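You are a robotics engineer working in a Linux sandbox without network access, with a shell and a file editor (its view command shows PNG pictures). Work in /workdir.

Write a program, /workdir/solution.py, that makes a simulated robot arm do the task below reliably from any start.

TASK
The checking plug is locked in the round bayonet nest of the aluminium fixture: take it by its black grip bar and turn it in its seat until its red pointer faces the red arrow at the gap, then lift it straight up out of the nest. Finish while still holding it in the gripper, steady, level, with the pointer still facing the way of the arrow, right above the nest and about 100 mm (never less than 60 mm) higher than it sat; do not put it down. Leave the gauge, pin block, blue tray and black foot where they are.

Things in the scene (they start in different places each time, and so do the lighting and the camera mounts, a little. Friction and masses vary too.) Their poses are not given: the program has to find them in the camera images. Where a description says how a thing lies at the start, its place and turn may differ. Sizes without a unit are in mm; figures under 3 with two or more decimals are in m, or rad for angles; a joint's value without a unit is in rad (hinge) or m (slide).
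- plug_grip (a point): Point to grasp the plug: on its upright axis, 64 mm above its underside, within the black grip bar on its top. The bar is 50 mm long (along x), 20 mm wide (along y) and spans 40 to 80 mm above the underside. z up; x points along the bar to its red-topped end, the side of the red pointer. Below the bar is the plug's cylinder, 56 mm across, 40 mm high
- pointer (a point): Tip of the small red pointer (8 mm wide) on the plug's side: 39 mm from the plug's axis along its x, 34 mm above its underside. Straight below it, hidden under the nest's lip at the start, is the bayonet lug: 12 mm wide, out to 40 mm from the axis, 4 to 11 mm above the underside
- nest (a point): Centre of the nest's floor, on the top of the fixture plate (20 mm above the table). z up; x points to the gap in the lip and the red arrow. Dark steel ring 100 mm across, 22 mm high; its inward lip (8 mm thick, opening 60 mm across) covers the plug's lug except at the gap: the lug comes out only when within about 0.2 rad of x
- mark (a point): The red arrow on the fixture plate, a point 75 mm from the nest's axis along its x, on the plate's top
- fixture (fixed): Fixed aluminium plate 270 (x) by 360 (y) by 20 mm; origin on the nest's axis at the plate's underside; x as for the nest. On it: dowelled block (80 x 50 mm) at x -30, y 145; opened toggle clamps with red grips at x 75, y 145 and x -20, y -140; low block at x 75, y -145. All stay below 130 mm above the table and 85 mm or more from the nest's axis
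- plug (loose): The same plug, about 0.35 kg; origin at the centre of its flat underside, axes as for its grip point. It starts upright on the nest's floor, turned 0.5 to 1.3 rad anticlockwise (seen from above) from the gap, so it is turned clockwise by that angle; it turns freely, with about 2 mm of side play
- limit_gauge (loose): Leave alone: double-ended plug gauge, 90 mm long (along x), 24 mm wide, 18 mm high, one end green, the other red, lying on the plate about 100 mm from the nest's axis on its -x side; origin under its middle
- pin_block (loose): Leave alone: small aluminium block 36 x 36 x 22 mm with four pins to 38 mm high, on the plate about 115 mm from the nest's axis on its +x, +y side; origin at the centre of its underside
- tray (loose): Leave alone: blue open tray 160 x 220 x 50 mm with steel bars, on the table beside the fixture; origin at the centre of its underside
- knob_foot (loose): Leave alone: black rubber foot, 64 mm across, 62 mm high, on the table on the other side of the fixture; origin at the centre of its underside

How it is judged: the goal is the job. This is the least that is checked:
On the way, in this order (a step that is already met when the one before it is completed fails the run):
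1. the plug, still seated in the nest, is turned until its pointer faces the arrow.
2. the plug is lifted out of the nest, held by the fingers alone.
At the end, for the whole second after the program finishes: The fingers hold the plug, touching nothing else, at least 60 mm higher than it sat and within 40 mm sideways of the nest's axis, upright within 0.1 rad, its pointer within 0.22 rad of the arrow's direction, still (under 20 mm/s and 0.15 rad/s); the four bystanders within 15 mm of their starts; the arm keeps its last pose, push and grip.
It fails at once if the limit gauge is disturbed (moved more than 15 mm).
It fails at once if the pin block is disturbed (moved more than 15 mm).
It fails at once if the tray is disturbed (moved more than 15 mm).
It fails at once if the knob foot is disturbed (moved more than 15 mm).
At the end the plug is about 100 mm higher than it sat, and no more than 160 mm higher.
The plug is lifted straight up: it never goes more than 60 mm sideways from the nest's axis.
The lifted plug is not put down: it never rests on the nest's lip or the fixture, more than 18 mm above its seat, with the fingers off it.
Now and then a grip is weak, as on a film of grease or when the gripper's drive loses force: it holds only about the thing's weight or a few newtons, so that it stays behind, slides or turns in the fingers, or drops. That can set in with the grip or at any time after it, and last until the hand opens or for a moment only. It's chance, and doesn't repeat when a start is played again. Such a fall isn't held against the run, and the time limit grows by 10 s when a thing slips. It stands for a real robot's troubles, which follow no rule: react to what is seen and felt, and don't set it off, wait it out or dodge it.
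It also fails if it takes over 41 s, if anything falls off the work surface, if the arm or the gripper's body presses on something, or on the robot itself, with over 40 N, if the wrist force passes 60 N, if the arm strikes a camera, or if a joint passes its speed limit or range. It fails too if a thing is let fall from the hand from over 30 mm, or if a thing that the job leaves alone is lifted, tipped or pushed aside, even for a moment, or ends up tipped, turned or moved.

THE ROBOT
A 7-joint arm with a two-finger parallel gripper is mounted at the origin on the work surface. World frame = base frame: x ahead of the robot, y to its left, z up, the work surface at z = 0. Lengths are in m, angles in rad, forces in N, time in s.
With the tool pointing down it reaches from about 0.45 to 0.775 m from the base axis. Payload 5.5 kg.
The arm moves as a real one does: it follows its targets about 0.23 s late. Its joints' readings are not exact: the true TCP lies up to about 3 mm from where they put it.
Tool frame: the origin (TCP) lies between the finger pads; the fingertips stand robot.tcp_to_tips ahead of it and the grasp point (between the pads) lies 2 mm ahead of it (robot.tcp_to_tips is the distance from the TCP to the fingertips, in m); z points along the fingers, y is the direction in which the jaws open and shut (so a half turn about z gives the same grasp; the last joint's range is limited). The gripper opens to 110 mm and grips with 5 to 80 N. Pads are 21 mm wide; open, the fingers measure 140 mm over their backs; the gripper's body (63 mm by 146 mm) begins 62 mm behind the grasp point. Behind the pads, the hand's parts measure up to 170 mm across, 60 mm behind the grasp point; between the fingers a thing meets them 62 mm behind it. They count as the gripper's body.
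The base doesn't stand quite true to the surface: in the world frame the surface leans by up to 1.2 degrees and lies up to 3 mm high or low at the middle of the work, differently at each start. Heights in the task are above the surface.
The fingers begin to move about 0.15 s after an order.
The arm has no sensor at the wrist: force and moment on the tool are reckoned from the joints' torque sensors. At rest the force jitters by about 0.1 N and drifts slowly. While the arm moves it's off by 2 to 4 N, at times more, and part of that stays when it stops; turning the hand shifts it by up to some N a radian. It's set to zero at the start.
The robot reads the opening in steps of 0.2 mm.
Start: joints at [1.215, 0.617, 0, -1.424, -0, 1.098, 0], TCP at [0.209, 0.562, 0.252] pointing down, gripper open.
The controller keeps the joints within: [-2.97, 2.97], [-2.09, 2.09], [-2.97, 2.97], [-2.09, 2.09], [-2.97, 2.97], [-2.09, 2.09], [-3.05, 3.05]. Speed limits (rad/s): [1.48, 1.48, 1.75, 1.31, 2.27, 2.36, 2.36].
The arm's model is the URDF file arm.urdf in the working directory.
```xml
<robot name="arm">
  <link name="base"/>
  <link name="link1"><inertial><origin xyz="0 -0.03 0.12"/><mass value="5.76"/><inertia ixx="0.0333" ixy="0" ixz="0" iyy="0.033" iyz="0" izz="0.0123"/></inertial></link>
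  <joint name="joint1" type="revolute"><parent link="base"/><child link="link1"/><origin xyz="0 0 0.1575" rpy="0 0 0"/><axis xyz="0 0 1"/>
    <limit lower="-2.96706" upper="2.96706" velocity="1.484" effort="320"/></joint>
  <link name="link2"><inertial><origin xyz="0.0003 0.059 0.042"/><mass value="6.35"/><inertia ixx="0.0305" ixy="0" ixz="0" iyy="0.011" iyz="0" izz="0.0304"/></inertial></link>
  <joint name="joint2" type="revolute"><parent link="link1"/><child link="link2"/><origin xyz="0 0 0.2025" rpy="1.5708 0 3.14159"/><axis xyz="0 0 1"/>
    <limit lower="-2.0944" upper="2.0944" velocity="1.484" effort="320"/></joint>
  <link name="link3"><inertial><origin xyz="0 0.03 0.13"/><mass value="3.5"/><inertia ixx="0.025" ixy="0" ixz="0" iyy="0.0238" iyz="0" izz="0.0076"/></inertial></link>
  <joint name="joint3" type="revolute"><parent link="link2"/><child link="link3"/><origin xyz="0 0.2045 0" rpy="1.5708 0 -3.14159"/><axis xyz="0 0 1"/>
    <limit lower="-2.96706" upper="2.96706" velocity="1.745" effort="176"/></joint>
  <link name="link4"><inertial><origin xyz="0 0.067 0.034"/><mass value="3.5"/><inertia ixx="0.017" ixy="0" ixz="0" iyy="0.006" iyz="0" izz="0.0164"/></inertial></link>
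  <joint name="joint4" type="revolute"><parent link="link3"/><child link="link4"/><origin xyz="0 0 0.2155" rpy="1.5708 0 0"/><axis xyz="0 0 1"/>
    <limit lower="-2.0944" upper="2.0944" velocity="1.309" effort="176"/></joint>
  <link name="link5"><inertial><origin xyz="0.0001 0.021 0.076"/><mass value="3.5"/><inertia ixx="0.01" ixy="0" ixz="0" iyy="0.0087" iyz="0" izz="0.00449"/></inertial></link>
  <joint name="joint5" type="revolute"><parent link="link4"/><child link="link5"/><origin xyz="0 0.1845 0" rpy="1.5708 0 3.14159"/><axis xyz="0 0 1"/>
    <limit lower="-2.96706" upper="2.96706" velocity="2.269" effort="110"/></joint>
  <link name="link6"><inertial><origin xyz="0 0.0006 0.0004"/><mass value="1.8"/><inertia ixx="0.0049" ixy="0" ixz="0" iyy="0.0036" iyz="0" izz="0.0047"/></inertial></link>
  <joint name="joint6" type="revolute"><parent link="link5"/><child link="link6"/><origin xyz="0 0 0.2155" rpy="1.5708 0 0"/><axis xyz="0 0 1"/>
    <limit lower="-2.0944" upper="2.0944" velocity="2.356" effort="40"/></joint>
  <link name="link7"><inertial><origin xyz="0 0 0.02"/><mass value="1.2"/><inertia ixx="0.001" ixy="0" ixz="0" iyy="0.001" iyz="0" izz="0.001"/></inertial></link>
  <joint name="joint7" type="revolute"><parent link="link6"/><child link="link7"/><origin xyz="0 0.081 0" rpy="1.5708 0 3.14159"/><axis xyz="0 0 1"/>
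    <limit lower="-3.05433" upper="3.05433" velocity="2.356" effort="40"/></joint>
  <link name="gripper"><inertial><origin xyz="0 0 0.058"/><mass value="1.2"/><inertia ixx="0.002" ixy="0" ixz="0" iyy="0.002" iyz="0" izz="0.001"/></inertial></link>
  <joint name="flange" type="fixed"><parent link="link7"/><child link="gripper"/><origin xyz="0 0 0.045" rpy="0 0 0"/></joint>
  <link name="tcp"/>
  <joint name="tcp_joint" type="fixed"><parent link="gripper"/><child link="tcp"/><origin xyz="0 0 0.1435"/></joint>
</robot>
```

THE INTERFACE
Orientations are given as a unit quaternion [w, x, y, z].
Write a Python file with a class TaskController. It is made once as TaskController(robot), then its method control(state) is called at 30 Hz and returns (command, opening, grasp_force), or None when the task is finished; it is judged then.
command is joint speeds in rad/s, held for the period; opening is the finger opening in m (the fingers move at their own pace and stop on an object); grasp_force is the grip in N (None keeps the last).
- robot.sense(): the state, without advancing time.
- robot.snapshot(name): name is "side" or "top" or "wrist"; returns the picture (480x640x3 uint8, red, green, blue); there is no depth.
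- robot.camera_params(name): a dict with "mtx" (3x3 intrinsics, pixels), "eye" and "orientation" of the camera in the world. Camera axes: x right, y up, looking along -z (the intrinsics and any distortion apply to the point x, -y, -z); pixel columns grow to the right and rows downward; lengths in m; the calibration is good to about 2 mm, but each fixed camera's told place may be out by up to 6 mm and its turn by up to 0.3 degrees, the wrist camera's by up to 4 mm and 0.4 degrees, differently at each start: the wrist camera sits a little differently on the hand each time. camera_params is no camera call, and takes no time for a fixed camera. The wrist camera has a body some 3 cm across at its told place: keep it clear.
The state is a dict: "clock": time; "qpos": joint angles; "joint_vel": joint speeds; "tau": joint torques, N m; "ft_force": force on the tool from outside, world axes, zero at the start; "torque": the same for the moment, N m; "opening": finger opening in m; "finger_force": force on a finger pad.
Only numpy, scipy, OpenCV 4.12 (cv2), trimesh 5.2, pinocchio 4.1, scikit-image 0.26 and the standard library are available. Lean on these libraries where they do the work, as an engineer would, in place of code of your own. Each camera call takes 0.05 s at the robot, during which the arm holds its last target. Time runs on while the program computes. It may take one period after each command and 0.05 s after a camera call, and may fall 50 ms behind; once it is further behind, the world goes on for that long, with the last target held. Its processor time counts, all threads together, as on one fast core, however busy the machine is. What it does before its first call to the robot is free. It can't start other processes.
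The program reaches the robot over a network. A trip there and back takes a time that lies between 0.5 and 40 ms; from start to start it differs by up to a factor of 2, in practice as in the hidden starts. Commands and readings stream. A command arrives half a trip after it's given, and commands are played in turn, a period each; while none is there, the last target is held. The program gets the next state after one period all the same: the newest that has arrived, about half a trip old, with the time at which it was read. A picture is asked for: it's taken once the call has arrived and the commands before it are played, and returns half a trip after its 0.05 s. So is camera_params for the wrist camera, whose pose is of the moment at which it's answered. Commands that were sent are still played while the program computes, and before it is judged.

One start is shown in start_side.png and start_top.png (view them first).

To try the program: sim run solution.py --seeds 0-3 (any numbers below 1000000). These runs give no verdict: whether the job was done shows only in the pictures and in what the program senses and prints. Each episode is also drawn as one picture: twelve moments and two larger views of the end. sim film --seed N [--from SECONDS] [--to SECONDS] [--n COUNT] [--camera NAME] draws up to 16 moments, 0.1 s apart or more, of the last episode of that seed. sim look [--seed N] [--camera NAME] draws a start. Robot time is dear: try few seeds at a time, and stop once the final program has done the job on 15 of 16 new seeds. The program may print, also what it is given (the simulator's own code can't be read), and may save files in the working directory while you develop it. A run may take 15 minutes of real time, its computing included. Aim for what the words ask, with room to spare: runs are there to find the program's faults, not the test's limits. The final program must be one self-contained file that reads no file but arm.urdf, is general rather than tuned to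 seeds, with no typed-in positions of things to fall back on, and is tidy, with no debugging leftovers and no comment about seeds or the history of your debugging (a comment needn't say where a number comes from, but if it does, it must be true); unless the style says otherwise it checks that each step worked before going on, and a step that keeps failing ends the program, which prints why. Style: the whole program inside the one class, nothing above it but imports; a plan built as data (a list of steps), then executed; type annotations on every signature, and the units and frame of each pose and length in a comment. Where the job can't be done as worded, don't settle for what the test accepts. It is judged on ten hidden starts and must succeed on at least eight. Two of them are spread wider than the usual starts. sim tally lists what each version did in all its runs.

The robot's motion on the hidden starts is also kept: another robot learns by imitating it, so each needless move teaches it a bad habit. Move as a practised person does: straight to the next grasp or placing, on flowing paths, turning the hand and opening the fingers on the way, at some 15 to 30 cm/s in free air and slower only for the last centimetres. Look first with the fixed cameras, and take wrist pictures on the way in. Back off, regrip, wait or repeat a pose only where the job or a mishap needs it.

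View /workdir/start_side.png

View /workdir/start_top.png

```bash
cd /workdir; ls -la; sim --help; sim run --help; sim look --help; sim film --help; nproc
```

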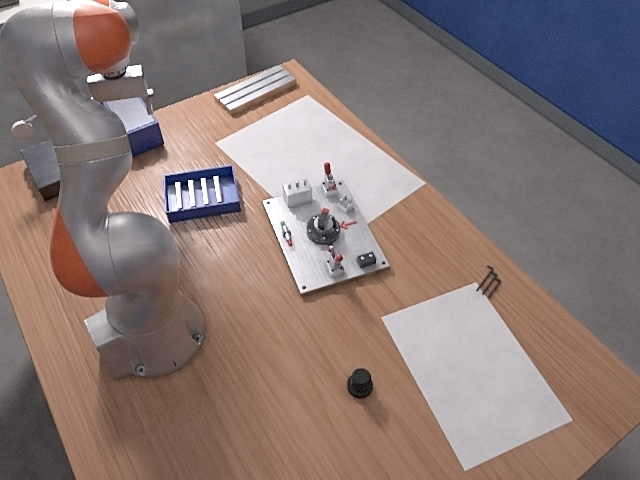

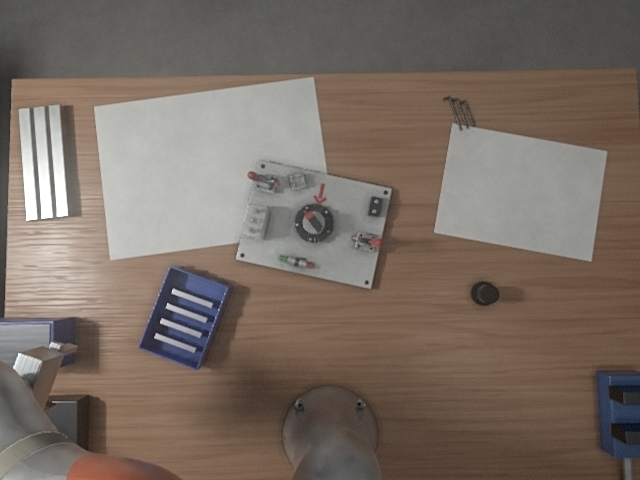

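```text
total 812
drwxr-xr-x  3 agent agent   4096 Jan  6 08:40 .
drwxr-xr-x 23 root  root    4096 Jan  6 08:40 ..
-rw-r--r--  1 agent agent   3287 Jan  1  1970 arm.urdf
drwxr-xr-x  2 agent agent   4096 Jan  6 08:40 pics
-rw-r--r--  1 agent agent 444769 Jan  1  1970 start_side.png
-rw-r--r--  1 agent agent 367807 Jan  1  1970 start_top.png
usage: sim [-h] {run,look,film,tally} ...

positional arguments:
  {run,look,film,tally}

options:
  -h, --help            show this help message and exit
usage: sim run [-h] [--seeds SEEDS] [--film] program

positional arguments:
  program

options:
  -h, --help     show this help message and exit
  --seeds SEEDS
  --film
usage: sim look [-h] [--seed SEED] [--camera CAMERA]

options:
  -h, --help       show this help message and exit
  --seed SEED
  --camera CAMERA
usage: sim film [-h] [--seed SEED] [--from START] [--to STOP] [--n N]
                [--camera CAMERA]

options:
  -h, --help       show this help message and exit
  --seed SEED
  --from START
  --to STOP
  --n N
  --camera CAMERA
4
```

```bash
cd /workdir; mkdir -p dev; cat > probe.py <<'E'
import numpy as np, cv2, pickle, time, glob
class TaskController:
    def __init__(s, robot):
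        s.r=robot
        d={}
        print(robot.sense(), robot.tcp_to_tips, [a for a in dir(robot) if a[0]!='_'])
        for n in ("top","side","wrist"):
            d[n]=(robot.snapshot(n),robot.camera_params(n)); print(n,d[n][1],robot.sense()['clock'])
        d['state']=robot.sense()
        k=len(glob.glob('dev/start*.pkl'))
        pickle.dump(d,open(f'dev/start{k}.pkl','wb'))
    def control(s,st): return None
E
sim run probe.py --seeds 0-7; ls pics dev
```

```text
seed 0: ran (1.53 s)
  peaks (forces smoothed over 0.04 s; joint_speed as a share of its limit): {'wrist_N': 0.04, 'joint_speed': 0.0}
  printed:
    {'clock': 0.0, 'qpos': array([ 1.21498966e+00,  6.17294456e-01,  1.96894885e-05, -1.42439558e+00,
            1.22585393e-08,  1.09827250e+00,  1.94573803e-05]), 'joint_vel': array([-0.00382429, -0.00189547, -0.00300343, -0.00067535,  0.00183755,
            0.00528957,  0.00046963]), 'tau': array([-2.80897266e-01, -6.07117188e+01, -6.35186763e-01,  2.45641707e+01,
           -6.49808219e-01,  3.12874582e-02,  6.63090505e-03]), 'ft_force': array([0., 0., 0.]), 'torque': array([-0.00225581, -0.00145914, -0.0033931 ]), 'finger_force': 0.0, 'opening': 0.110446} 0.014 ['IKError', 'camera_params', 'sense', 'snapshot', 'tcp_to_tips']
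    top {'mtx': array([[472.09274404,   0.        , 322.78556335],
           [  0.        , 472.09274404, 237.00551694],
           [  0.        ,   0.        ,   1.        ]]), 'eye': array([ 0.40725918, -0.01396926,  1.21622371]), 'orientation': array([-0.70360431, -0.03558646,  0.02945191,  0.70908897])} 0.0667
    side {'mtx': array([[538.72156409,   0.        , 320.65551492],
           [  0.        , 538.72156409, 229.86397769],
           [  0.        ,   0.        ,   1.        ]]), 'eye': array([-0.0435014 , -0.80395296,  1.23836715]), 'orientation': array([ 0.89627601,  0.32685259, -0.10140542, -0.28208799])} 0.1333
    wrist {'mtx': array([[514.78208915,   0.        , 324.71893348],
           [  0.        , 514.78208915, 235.00808332],
           [  0.        ,   0.        ,   1.        ]]), 'eye': array([0.2499395 , 0.61791045, 0.37518795]), 'orientation': array([ 0.97532356, -0.13136333,  0.02331043, -0.17590977])} 0.225
seed 1: ran (1.58 s)
  peaks (forces smoothed over 0.04 s; joint_speed as a share of its limit): {'wrist_N': 0.02, 'joint_speed': 0.0}
  printed:
    {'clock': 0.0, 'qpos': array([ 1.21500214e+00,  6.17305829e-01,  2.43467449e-06, -1.42440803e+00,
            3.54110074e-06,  1.09830531e+00, -5.12295171e-06]), 'joint_vel': array([-0.00318071, -0.00021419,  0.00392312,  0.002898  ,  0.00226271,
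            0.00311149,  0.00159292]), 'tau': array([-9.43258235e-01, -6.01187823e+01, -9.42278941e-01,  2.48434255e+01,
           -6.81934259e-01, -2.43084533e-02,  6.42414253e-03]), 'ft_force': array([0., 0., 0.]), 'torque': array([ 0.00334834, -0.00766086,  0.00226654]), 'finger_force': 0.0, 'opening': 0.110446} 0.014 ['IKError', 'camera_params', 'sense', 'snapshot', 'tcp_to_tips']
    top {'mtx': array([[472.09274404,   0.        , 322.78556335],
           [  0.        , 472.09274404, 237.00551694],
           [  0.        ,   0.        ,   1.        ]]), 'eye': array([0.4098033 , 0.01149785, 1.23634547]), 'orientation': array([-0.69929429, -0.03034972,  0.03003819,  0.71355735])} 0.0667
    side {'mtx': array([[538.72156409,   0.        , 320.65551492],
           [  0.        , 538.72156409, 229.86397769],
           [  0.        ,   0.        ,   1.        ]]), 'eye': array([-0.02342859, -0.7744054 ,  1.26851786]), 'orientation': array([ 0.89509152,  0.31684403, -0.089459  , -0.30069605])} 0.15
    wrist {'mtx': array([[514.78208915,   0.        , 324.71893348],
           [  0.        , 514.78208915, 235.00808332],
           [  0.        ,   0.        ,   1.        ]]), 'eye': array([0.24993961, 0.61791043, 0.37519178]), 'orientation': array([ 0.97532356, -0.13136344,  0.02331048, -0.1759097 ])} 0.2667
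seed 2: ran (1.53 s)
  peaks (forces smoothed over 0.04 s; joint_speed as a share of its limit): {'wrist_N': 0.02, 'joint_speed': 0.0}
  printed:
    {'clock': 0.0, 'qpos': array([ 1.21501895e+00,  6.17306246e-01,  1.03507397e-05, -1.42439686e+00,
           -1.01472902e-05,  1.09831543e+00,  3.09103540e-06]), 'joint_vel': array([ 0.00226655,  0.00134674,  0.00232947, -0.00257207,  0.00180517,
            0.00135606,  0.00044526]), 'tau': array([-1.18289080e-01, -6.08410276e+01, -5.65938115e-01,  2.45001879e+01,
           -6.38306463e-01,  4.47798167e-02, -1.15522688e-03]), 'ft_force': array([0., 0., 0.]), 'torque': array([ 0.00084327,  0.00439939, -0.00239607]), 'finger_force': 0.0, 'opening': 0.110446} 0.014 ['IKError', 'camera_params', 'sense', 'snapshot', 'tcp_to_tips']
    top {'mtx': array([[472.09274404,   0.        , 322.78556335],
           [  0.        , 472.09274404, 237.00551694],
           [  0.        ,   0.        ,   1.        ]]), 'eye': array([0.39640104, 0.00989715, 1.23922981]), 'orientation': array([ 0.71151689,  0.03155469, -0.03976746, -0.70083277])} 0.0583
    side {'mtx': array([[538.72156409,   0.        , 320.65551492],
           [  0.        , 538.72156409, 229.86397769],
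           [  0.        ,   0.        ,   1.        ]]), 'eye': array([-0.05256903, -0.78953426,  1.2671395 ]), 'orientation': array([ 0.89504276,  0.3192532 , -0.10597454, -0.2928229 ])} 0.1333
    wrist {'mtx': array([[514.78208915,   0.        , 324.71893348],
           [  0.        , 514.78208915, 235.00808332],
           [  0.        ,   0.        ,   1.        ]]), 'eye': array([0.24994303, 0.61790385, 0.37519879]), 'orientation': array([ 0.97532356, -0.13136332,  0.02331048, -0.17590977])} 0.225
seed 3: ran (1.54 s)
  peaks (forces smoothed over 0.04 s; joint_speed as a share of its limit): {'wrist_N': 0.04, 'joint_speed': 0.0}
  printed:
    {'clock': 0.0, 'qpos': array([ 1.21500685e+00,  6.17304058e-01, -2.04538515e-06, -1.42439815e+00,
            2.03639376e-05,  1.09829893e+00,  7.15362639e-06]), 'joint_vel': array([ 0.00032087,  0.00206119, -0.00088498, -0.00219413, -0.00019512,
           -0.00260412, -0.00021796]), 'tau': array([ 9.84182883e-01, -6.07659177e+01, -2.82982287e-02,  2.45213000e+01,
           -5.84314277e-01,  4.25592834e-02,  7.98634514e-03]), 'ft_force': array([0., 0., 0.]), 'torque': array([-0.00222847, -0.00309797, -0.00473734]), 'finger_force': 0.0, 'opening': 0.110446} 0.014 ['IKError', 'camera_params', 'sense', 'snapshot', 'tcp_to_tips']
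    top {'mtx': array([[472.09274404,   0.        , 322.78556335],
           [  0.        , 472.09274404, 237.00551694],
           [  0.        ,   0.        ,   1.        ]]), 'eye': array([0.38920258, 0.00316844, 1.23654799]), 'orientation': array([ 0.71449486,  0.03603215, -0.02556073, -0.69824453])} 0.0667
    side {'mtx': array([[538.72156409,   0.        , 320.65551492],
           [  0.        , 538.72156409, 229.86397769],
           [  0.        ,   0.        ,   1.        ]]), 'eye': array([-0.08892812, -0.7733823 ,  1.22677523]), 'orientation': array([ 0.89414728,  0.32304349, -0.11622842, -0.28746216])} 0.1333
    wrist {'mtx': array([[514.78208915,   0.        , 324.71893348],
           [  0.        , 514.78208915, 235.00808332],
           [  0.        ,   0.        ,   1.        ]]), 'eye': array([0.24994057, 0.61790806, 0.37518998]), 'orientation': array([ 0.97532358, -0.13136337,  0.02331048, -0.17590966])} 0.2333
seed 4: ran (1.52 s)
  peaks (forces smoothed over 0.04 s; joint_speed as a share of its limit): {'wrist_N': 0.02, 'joint_speed': 0.0}
  printed:
    {'clock': 0.0, 'qpos': array([ 1.21500519e+00,  6.17306444e-01,  6.82644856e-06, -1.42438825e+00,
            6.13195651e-06,  1.09829802e+00, -2.00622307e-05]), 'joint_vel': array([-0.00116353, -0.00162204, -0.00161033,  0.00075982,  0.00119991,
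           -0.00083077,  0.00012027]), 'tau': array([-6.18140482e-01, -6.01153102e+01, -7.93669176e-01,  2.48471932e+01,
           -6.73876844e-01, -1.92169525e-02, -2.89625366e-03]), 'ft_force': array([0., 0., 0.]), 'torque': array([ 0.00879922, -0.00631997,  0.00944935]), 'finger_force': 0.0, 'opening': 0.110446} 0.014 ['IKError', 'camera_params', 'sense', 'snapshot', 'tcp_to_tips']
    top {'mtx': array([[472.09274404,   0.        , 322.78556335],
           [  0.        , 472.09274404, 237.00551694],
           [  0.        ,   0.        ,   1.        ]]), 'eye': array([0.40497029, 0.00141776, 1.24240145]), 'orientation': array([ 0.71031201,  0.0372029 , -0.02885667, -0.70231053])} 0.0583
    side {'mtx': array([[538.72156409,   0.        , 320.65551492],
           [  0.        , 538.72156409, 229.86397769],
           [  0.        ,   0.        ,   1.        ]]), 'eye': array([-0.01368624, -0.79841818,  1.28541645]), 'orientation': array([ 0.90620674,  0.31379133, -0.08821553, -0.2693369 ])} 0.125
    wrist {'mtx': array([[514.78208915,   0.        , 324.71893348],
           [  0.        , 514.78208915, 235.00808332],
           [  0.        ,   0.        ,   1.        ]]), 'eye': array([0.24993854, 0.61791283, 0.37519163]), 'orientation': array([ 0.97532356, -0.13136342,  0.02331046, -0.17590971])} 0.2167
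seed 5: ran (1.58 s)
  peaks (forces smoothed over 0.04 s; joint_speed as a share of its limit): {'wrist_N': 0.03, 'joint_speed': 0.0}
  printed:
    {'clock': 0.0, 'qpos': array([ 1.21500777e+00,  6.17293196e-01,  3.66846664e-06, -1.42441726e+00,
            8.47575059e-06,  1.09828216e+00, -2.37733332e-05]), 'joint_vel': array([-0.00175628, -0.00348345,  0.00130605, -0.00032773,  0.0017031 ,
           -0.00431926, -0.00203287]), 'tau': array([-4.04556823e-01, -6.09052565e+01, -7.01270667e-01,  2.44608039e+01,
           -6.56815788e-01,  4.89505218e-02,  9.55928412e-03]), 'ft_force': array([0., 0., 0.]), 'torque': array([-0.00074363,  0.00199048,  0.00319075]), 'finger_force': 0.0, 'opening': 0.110446} 0.014 ['IKError', 'camera_params', 'sense', 'snapshot', 'tcp_to_tips']
    top {'mtx': array([[472.09274404,   0.        , 322.78556335],
           [  0.        , 472.09274404, 237.00551694],
           [  0.        ,   0.        ,   1.        ]]), 'eye': array([3.99739547e-01, 9.26653611e-04, 1.22503650e+00]), 'orientation': array([-0.70070149, -0.03047744,  0.03114463,  0.71212257])} 0.0667
    side {'mtx': array([[538.72156409,   0.        , 320.65551492],
           [  0.        , 538.72156409, 229.86397769],
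           [  0.        ,   0.        ,   1.        ]]), 'eye': array([-0.06087181, -0.80070452,  1.24995571]), 'orientation': array([ 0.88815369,  0.33231879, -0.09711798, -0.30218429])} 0.15
    wrist {'mtx': array([[514.78208915,   0.        , 324.71893348],
           [  0.        , 514.78208915, 235.00808332],
           [  0.        ,   0.        ,   1.        ]]), 'eye': array([0.24994299, 0.61790356, 0.37519606]), 'orientation': array([ 0.97532355, -0.13136337,  0.02331048, -0.17590979])} 0.2667
seed 6: ran (1.57 s)
  peaks (forces smoothed over 0.04 s; joint_speed as a share of its limit): {'wrist_N': 0.03, 'joint_speed': 0.0}
  printed:
    {'clock': 0.0, 'qpos': array([ 1.21498851e+00,  6.17291034e-01,  3.15934438e-06, -1.42440367e+00,
           -1.42529162e-05,  1.09831322e+00, -2.28775145e-06]), 'joint_vel': array([ 0.00041979, -0.00165831, -0.00137138,  0.00160787,  0.00065023,
           -0.00073366,  0.00038266]), 'tau': array([-9.00087718e-01, -6.02951211e+01, -9.31479302e-01,  2.47550981e+01,
           -6.90792641e-01, -5.65953159e-03,  1.58603992e-03]), 'ft_force': array([0., 0., 0.]), 'torque': array([0.00387116, 0.00140876, 0.00179547]), 'finger_force': 0.0, 'opening': 0.110446} 0.014 ['IKError', 'camera_params', 'sense', 'snapshot', 'tcp_to_tips']
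    top {'mtx': array([[472.09274404,   0.        , 322.78556335],
           [  0.        , 472.09274404, 237.00551694],
           [  0.        ,   0.        ,   1.        ]]), 'eye': array([ 0.44398644, -0.00829089,  1.2315458 ]), 'orientation': array([ 0.71124193,  0.02236325, -0.0214102 , -0.7022652 ])} 0.0667
    side {'mtx': array([[538.72156409,   0.        , 320.65551492],
           [  0.        , 538.72156409, 229.86397769],
           [  0.        ,   0.        ,   1.        ]]), 'eye': array([-0.02579629, -0.79394587,  1.26502588]), 'orientation': array([ 0.9026276 ,  0.32053739, -0.09956365, -0.2694555 ])} 0.1417
    wrist {'mtx': array([[514.78208915,   0.        , 324.71893348],
           [  0.        , 514.78208915, 235.00808332],
           [  0.        ,   0.        ,   1.        ]]), 'eye': array([0.2499398 , 0.61791007, 0.37519078]), 'orientation': array([ 0.97532355, -0.13136341,  0.02331046, -0.17590977])} 0.2583
seed 7: ran (1.53 s)
  peaks (forces smoothed over 0.04 s; joint_speed as a share of its limit): {'wrist_N': 0.03, 'joint_speed': 0.0}
  printed:
    {'clock': 0.0, 'qpos': array([ 1.21499315e+00,  6.17306750e-01,  4.94579269e-07, -1.42442219e+00,
            6.18586871e-06,  1.09828630e+00, -2.98238452e-06]), 'joint_vel': array([ 0.00021778,  0.00055364,  0.00303792, -0.00193823,  0.00149654,
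            0.00200938, -0.00142595]), 'tau': array([ 1.78469099e-01, -6.09855104e+01, -4.36087115e-01,  2.44388603e+01,
           -6.26713001e-01,  5.09953689e-02,  7.14787606e-03]), 'ft_force': array([0., 0., 0.]), 'torque': array([-0.00472542,  0.00316455,  0.00857296]), 'finger_force': 0.0, 'opening': 0.110446} 0.014 ['IKError', 'camera_params', 'sense', 'snapshot', 'tcp_to_tips']
    top {'mtx': array([[472.09274404,   0.        , 322.78556335],
           [  0.        , 472.09274404, 237.00551694],
           [  0.        ,   0.        ,   1.        ]]), 'eye': array([ 0.37470953, -0.01907917,  1.21873406]), 'orientation': array([ 0.71577491,  0.05156553, -0.02946515, -0.69580104])} 0.0667
    side {'mtx': array([[538.72156409,   0.        , 320.65551492],
           [  0.        , 538.72156409, 229.86397769],
           [  0.        ,   0.        ,   1.        ]]), 'eye': array([-0.07413758, -0.81478196,  1.24775963]), 'orientation': array([ 0.89243392,  0.33116433, -0.09628355, -0.29089752])} 0.1333
    wrist {'mtx': array([[514.78208915,   0.        , 324.71893348],
           [  0.        , 514.78208915, 235.00808332],
           [  0.        ,   0.        ,   1.        ]]), 'eye': array([0.24993856, 0.61791311, 0.37519243]), 'orientation': array([ 0.97532356, -0.13136338,  0.02331046, -0.17590974])} 0.225
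8 run
dev:
start0.pkl
start1.pkl
start2.pkl
start3.pkl
start4.pkl
start5.pkl
start6.pkl
start7.pkl

pics:
```

```bash
cd /workdir; cat > dev/v.py <<'E'
import pickle,cv2,numpy as np, pinocchio as pin
from scipy.spatial.transform import Rotation as R
D=[pickle.load(open(f'dev/start{k}.pkl','rb')) for k in range(8)]
cv2.imwrite('dev/tops.png',np.vstack([np.hstack([d['top'][0] for d in D[i:i+2]]) for i in range(0,8,2)])[...,::-1])
cv2.imwrite('dev/topz.png',np.vstack([np.hstack([cv2.resize(d['top'][0][110:330,200:440],None,fx=2,fy=2,interpolation=cv2.INTER_CUBIC) for d in D[i:i+4]]) for i in range(0,8,4)])[...,::-1])
cv2.imwrite('dev/w.png',np.hstack([d['wrist'][0] for d in D[:2]])[...,::-1])
m=pin.buildModelFromUrdf('arm.urdf');da=m.createData()
d=D[0];pin.framesForwardKinematics(m,da,d['state']['qpos']);T=da.oMf[m.getFrameId('tcp')]
print(T);c=d['wrist'][1];Rc=R.from_quat(c['orientation'],scalar_first=True).as_matrix()
print(T.rotation.T@(c['eye']-T.translation),T.rotation.T@Rc)
E
python3 dev/v.py
```

View /workdir/dev/tops.png

View /workdir/dev/topz.png

View /workdir/dev/w.png

```text
  R =
   -0.348361     -0.93736  0.000576268
   -0.937359     0.348361   0.00151003
 -0.00161619 -1.41361e-05    -0.999999
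  p = 0.209019 0.562425 0.251515

[-0.06646255 -0.01903166 -0.12356707] [[ 9.60053541e-04 -9.63971552e-01 -2.66003620e-01]
 [-9.99999270e-01 -1.12046461e-03  4.51283960e-04]
 [-7.33072541e-04  2.66002992e-01 -9.63971924e-01]]
```

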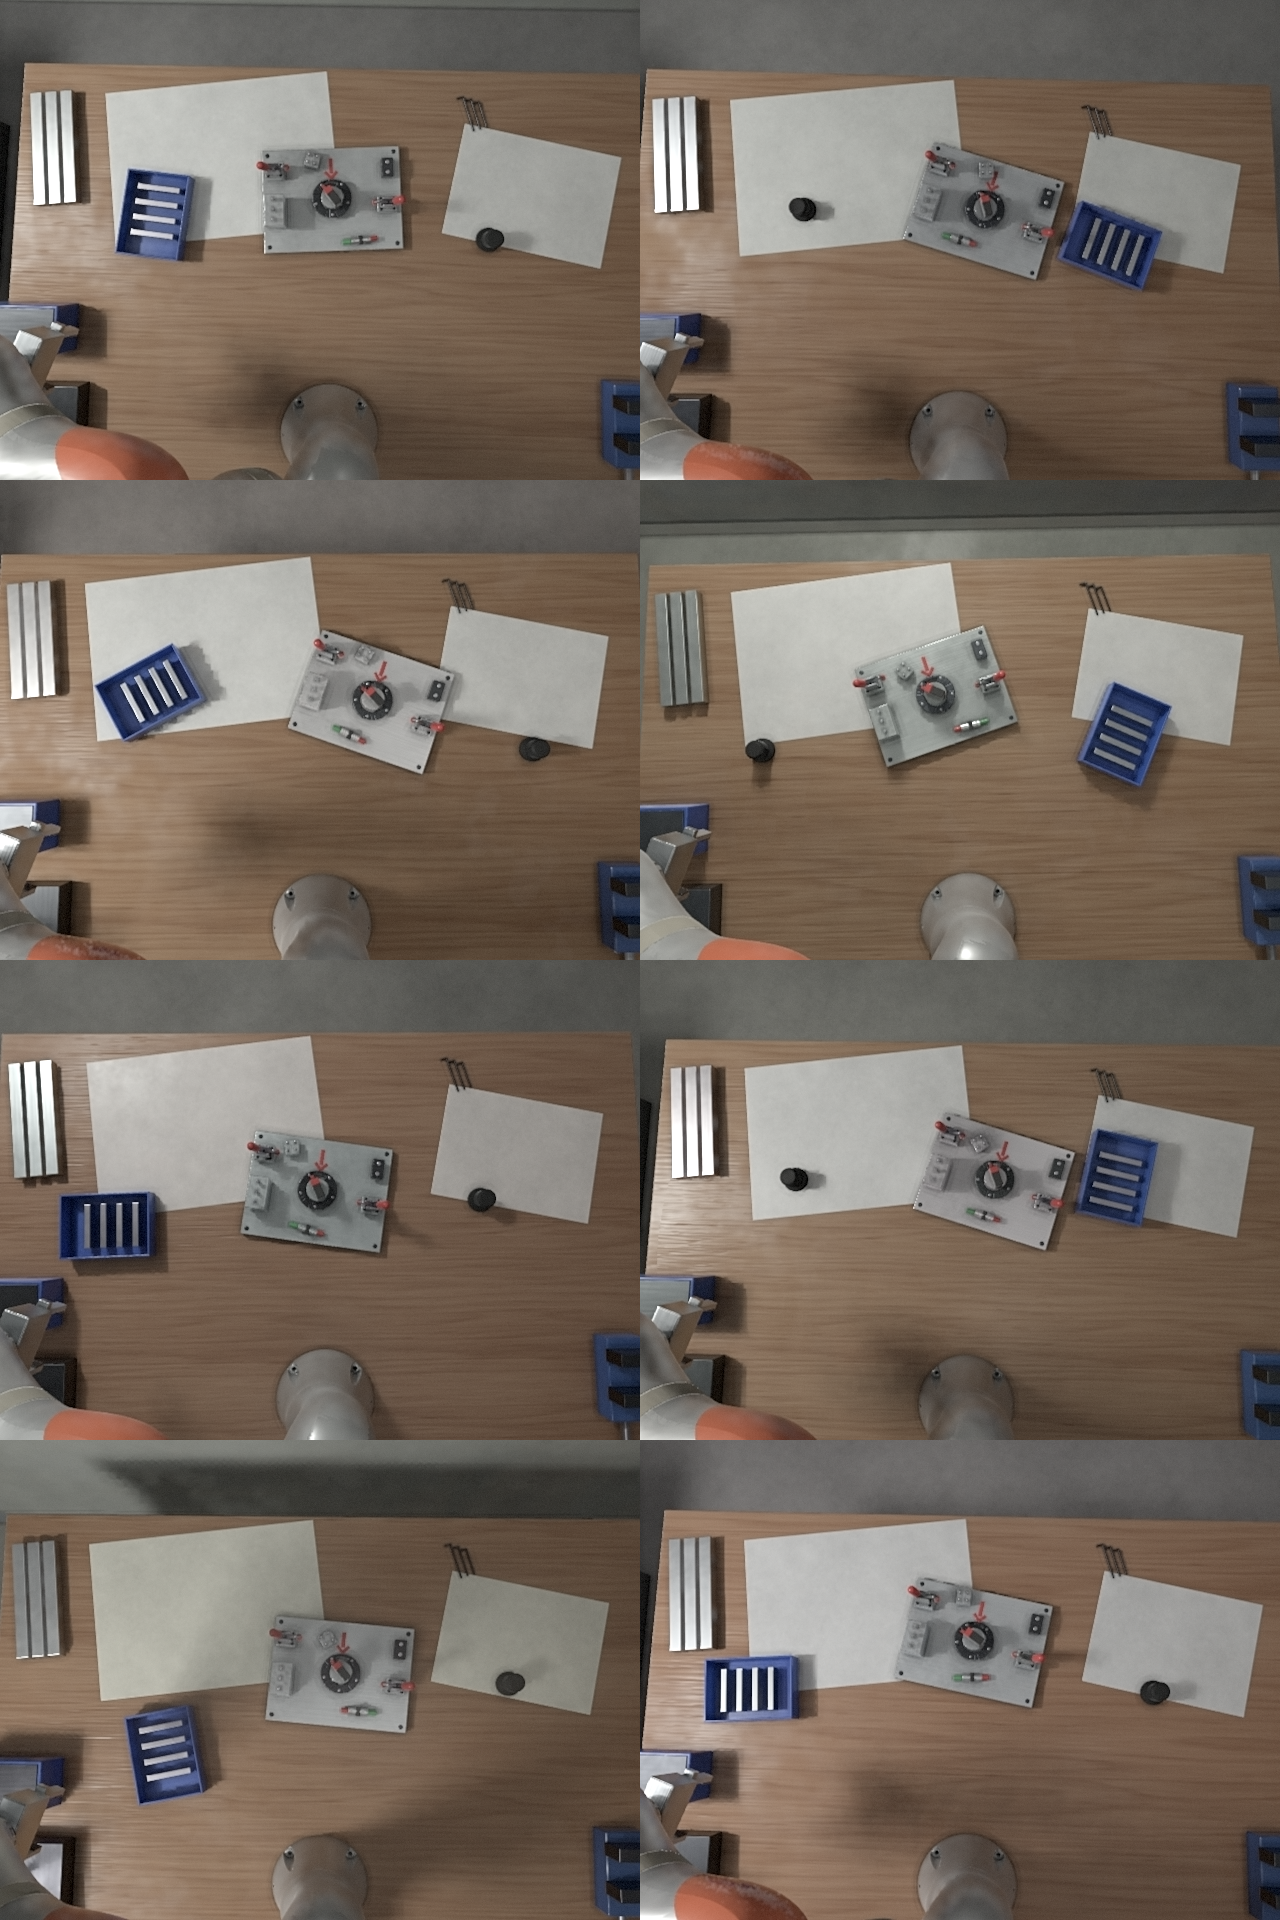

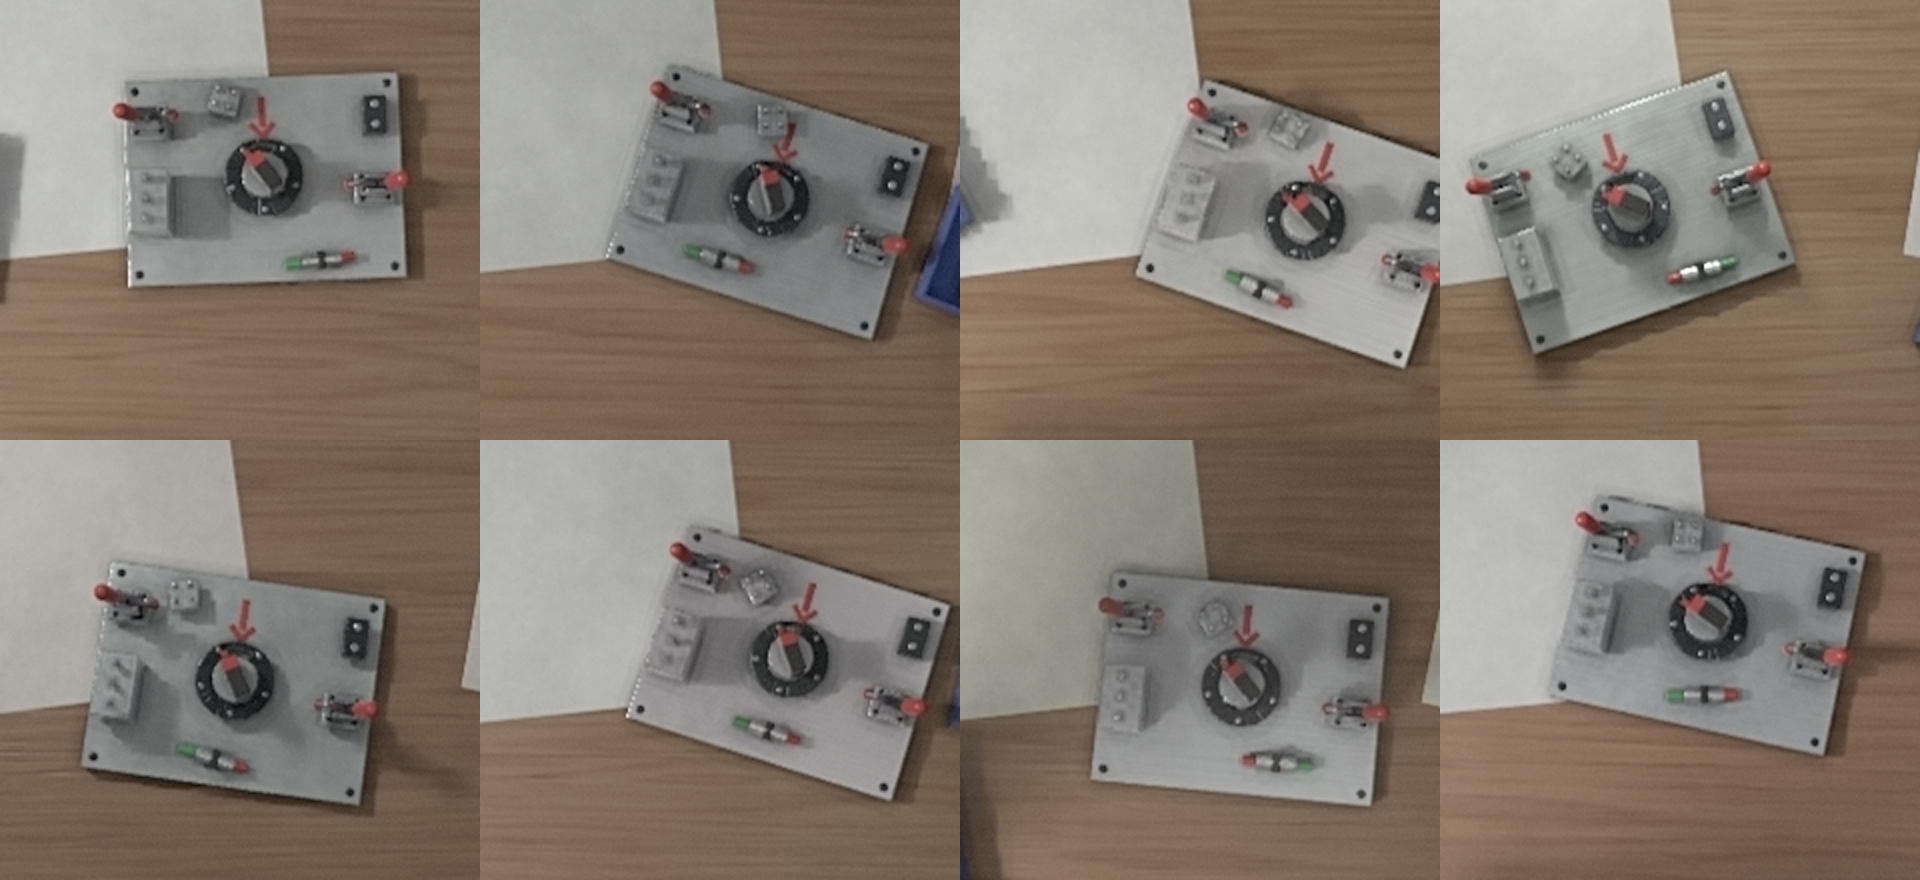

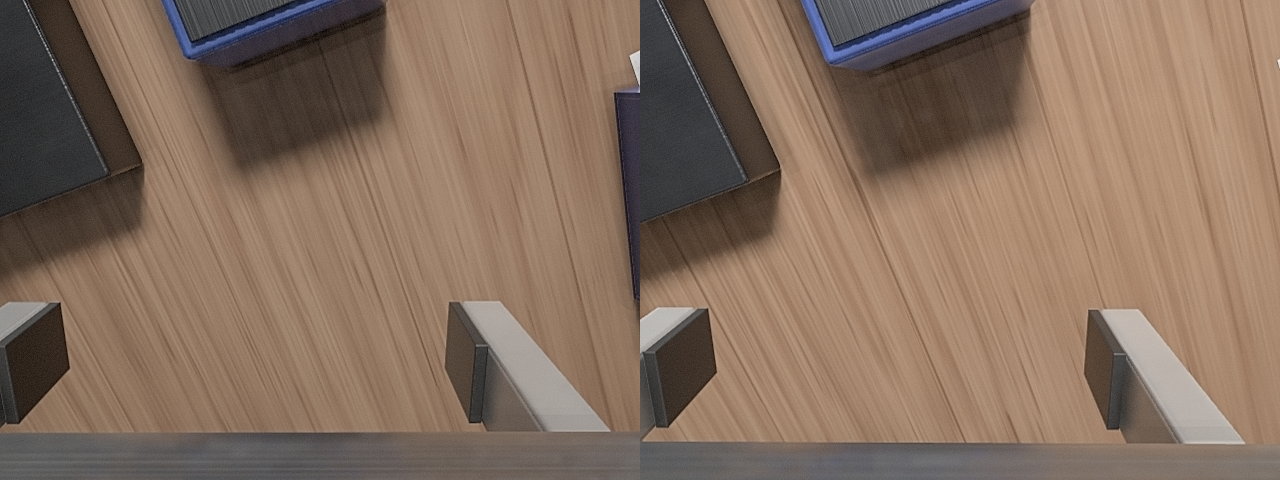

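```bash
cd /workdir; cat > probe.py <<'E'
import numpy as np, cv2, pickle, time, glob, pinocchio as pin
from scipy.spatial.transform import Rotation as R
class TaskController:
    def __init__(s, robot):
        s.r=robot; s.m=pin.buildModelFromUrdf('arm.urdf'); s.d=s.m.createData(); s.f=s.m.getFrameId('tcp')
        s.g=s.run(); s.log=[]; s.pics=[]; s.op=0.11
    def proj(s,c,P):
        p=(P-c['eye'])@R.from_quat(c['orientation'],scalar_first=True).as_matrix()*[1,-1,-1]
        u=p@c['mtx'].T; return u[...,:2]/u[...,2:]
    def samp(s,im,c,P):
        u=s.proj(c,P).astype(np.float32); return cv2.remap(im,u[...,0],u[...,1],cv2.INTER_LINEAR)
    def coarse(s):
        im=s.r.snapshot('top').astype(np.float32);c=s.r.camera_params('top')
        X,Y=np.meshgrid(np.arange(.25,.9,.002),np.arange(-.45,.45,.002),indexing='ij')
        g=s.samp(im.max(2),c,np.dstack([X,Y,0*X+.042]))
        r=np.hypot(*np.mgrid[-33:34,-33:34])*2
        k=((r>53)&(r<66))/((r>53)&(r<66)).sum()-((r>34)&(r<48))/((r>34)&(r<48)).sum()
        sc=cv2.filter2D(np.log(g+10),-1,k); i=np.unravel_index(sc.argmax(),sc.shape); p=np.array([X[i],Y[i]])
        red=np.clip(im[...,0]-im[...,1:].max(2)-20,0,None)
        out=[]
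        for z,r0,r1 in((.02,.058,.1),(.1,.012,.025)):
            A,Rr=np.meshgrid(np.arange(-3.14,3.14,.02),np.linspace(r0,r1,12),indexing='ij')
            w=s.samp(red,c,np.dstack([p[0]+Rr*np.cos(A),p[1]+Rr*np.sin(A),0*A+z])).mean(1)
            w=cv2.GaussianBlur(w[None],(0,0),4 if z<.05 else 15)[0]; out.append(A[w.argmax(),0])
        print(p,sc.max(),out); return p,out
    def ik(s,p,yaw):
        q=s.q.copy(); Rd=R.from_euler('z',yaw).as_matrix()@np.diag([-1,1,-1.])
        for _ in range(5):
            pin.framesForwardKinematics(s.m,s.d,q);T=s.d.oMf[s.f]
            e=np.r_[p-T.translation,pin.log3(Rd@T.rotation.T)]
            J=pin.computeFrameJacobian(s.m,s.d,q,s.f,pin.LOCAL_WORLD_ALIGNED); J[:,2]=0
            q+=np.linalg.lstsq(J,e,rcond=None)[0]
        return q
    def move(s,b,T):
        a=s.x.copy();n=int(T*30)
        for i in range(1,n+1):
            u=i/n;s.x=a+(b-a)*(u*u*(3-2*u));q=s.ik(s.x[:3],s.x[3]);v=(q-s.q)*30;s.q=q;yield v
    def pic(s):
        t0=s.r.sense()['clock'];im=s.r.snapshot('wrist');st=s.r.sense();c=s.r.camera_params('wrist');s.pics.append((im,c,st,t0,s.r.sense()['clock'],s.x.copy()))
    def run(s):
        s.q=s.st['qpos'].copy();s.x=np.array([.209,.5624,.2515,1.215]); s.pic()
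        p,(ya,yp)=s.coarse(); s.op=.06
        yield from s.move(np.r_[p,.22,yp],3)
        for z in(.22,.18,.15,.125):
            yield from s.move(np.r_[p,z,yp],.6)
            yield from s.move(s.x,.7); s.pic()
        yield from s.move(np.r_[p,.2,yp],.8)
        g=s.move(np.r_[p+[0,.15],.2,yp],1.)
        for i,v in enumerate(g):
            yield v
            if i==18: s.pic()
        yield from s.move(s.x,.7)
        k=len(glob.glob('dev/app*.pkl'));pickle.dump((s.pics,s.log,p,ya,yp),open(f'dev/app{k}.pkl','wb'))
    def control(s,st):
        s.st=st;v=next(s.g,None)
        if v is None: return None
        s.log.append((st,s.q.copy())); return v,s.op,40
E
sim run probe.py --seeds 0-3; python3 - <<'E'
import pickle,cv2,numpy as np
D=[pickle.load(open(f'dev/app{k}.pkl','rb')) for k in range(4)]
cv2.imwrite('dev/w.png',np.vstack([np.hstack([d[0][i][0] for i in (1,3,4)]) for d in D])[...,::-1])
E
```

View /workdir/dev/w.png

```text
seed 0: ran (12.74 s, 0.07 s of it while the program computed)
  peaks (forces smoothed over 0.04 s; joint_speed as a share of its limit): {'wrist_N': 2.11, 'joint_speed': 0.58}
  printed:
    [ 0.56  -0.128] 0.7338973 [np.float64(-0.33999999999999764), np.float64(0.7400000000000033)]
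seed 1: ran (12.86 s, 0.07 s of it while the program computed)
  peaks (forces smoothed over 0.04 s; joint_speed as a share of its limit): {'wrist_N': 2.13, 'joint_speed': 0.4}
  printed:
    [0.572 0.078] 0.5281347 [np.float64(0.34000000000000297), np.float64(1.080000000000004)]
seed 2: ran (12.71 s, 0.09 s of it while the program computed)
  peaks (forces smoothed over 0.04 s; joint_speed as a share of its limit): {'wrist_N': 2.06, 'joint_speed': 0.51}
  printed:
    [ 0.592 -0.06 ] 0.6768598 [np.float64(-0.25999999999999757), np.float64(0.32000000000000295)]
seed 3: ran (12.74 s, 0.06 s of it while the program computed)
  peaks (forces smoothed over 0.04 s; joint_speed as a share of its limit): {'wrist_N': 2.1, 'joint_speed': 0.46}
  printed:
    [0.596 0.002] 0.70521045 [np.float64(0.06000000000000272), np.float64(0.8200000000000034)]
seed 0 drawn, picture: /workdir/pics/film_12_0.png
seed 1 drawn, picture: /workdir/pics/film_12_1.png
seed 2 drawn, picture: /workdir/pics/film_12_2.png
seed 3 drawn, picture: /workdir/pics/film_12_3.png
4 run
```

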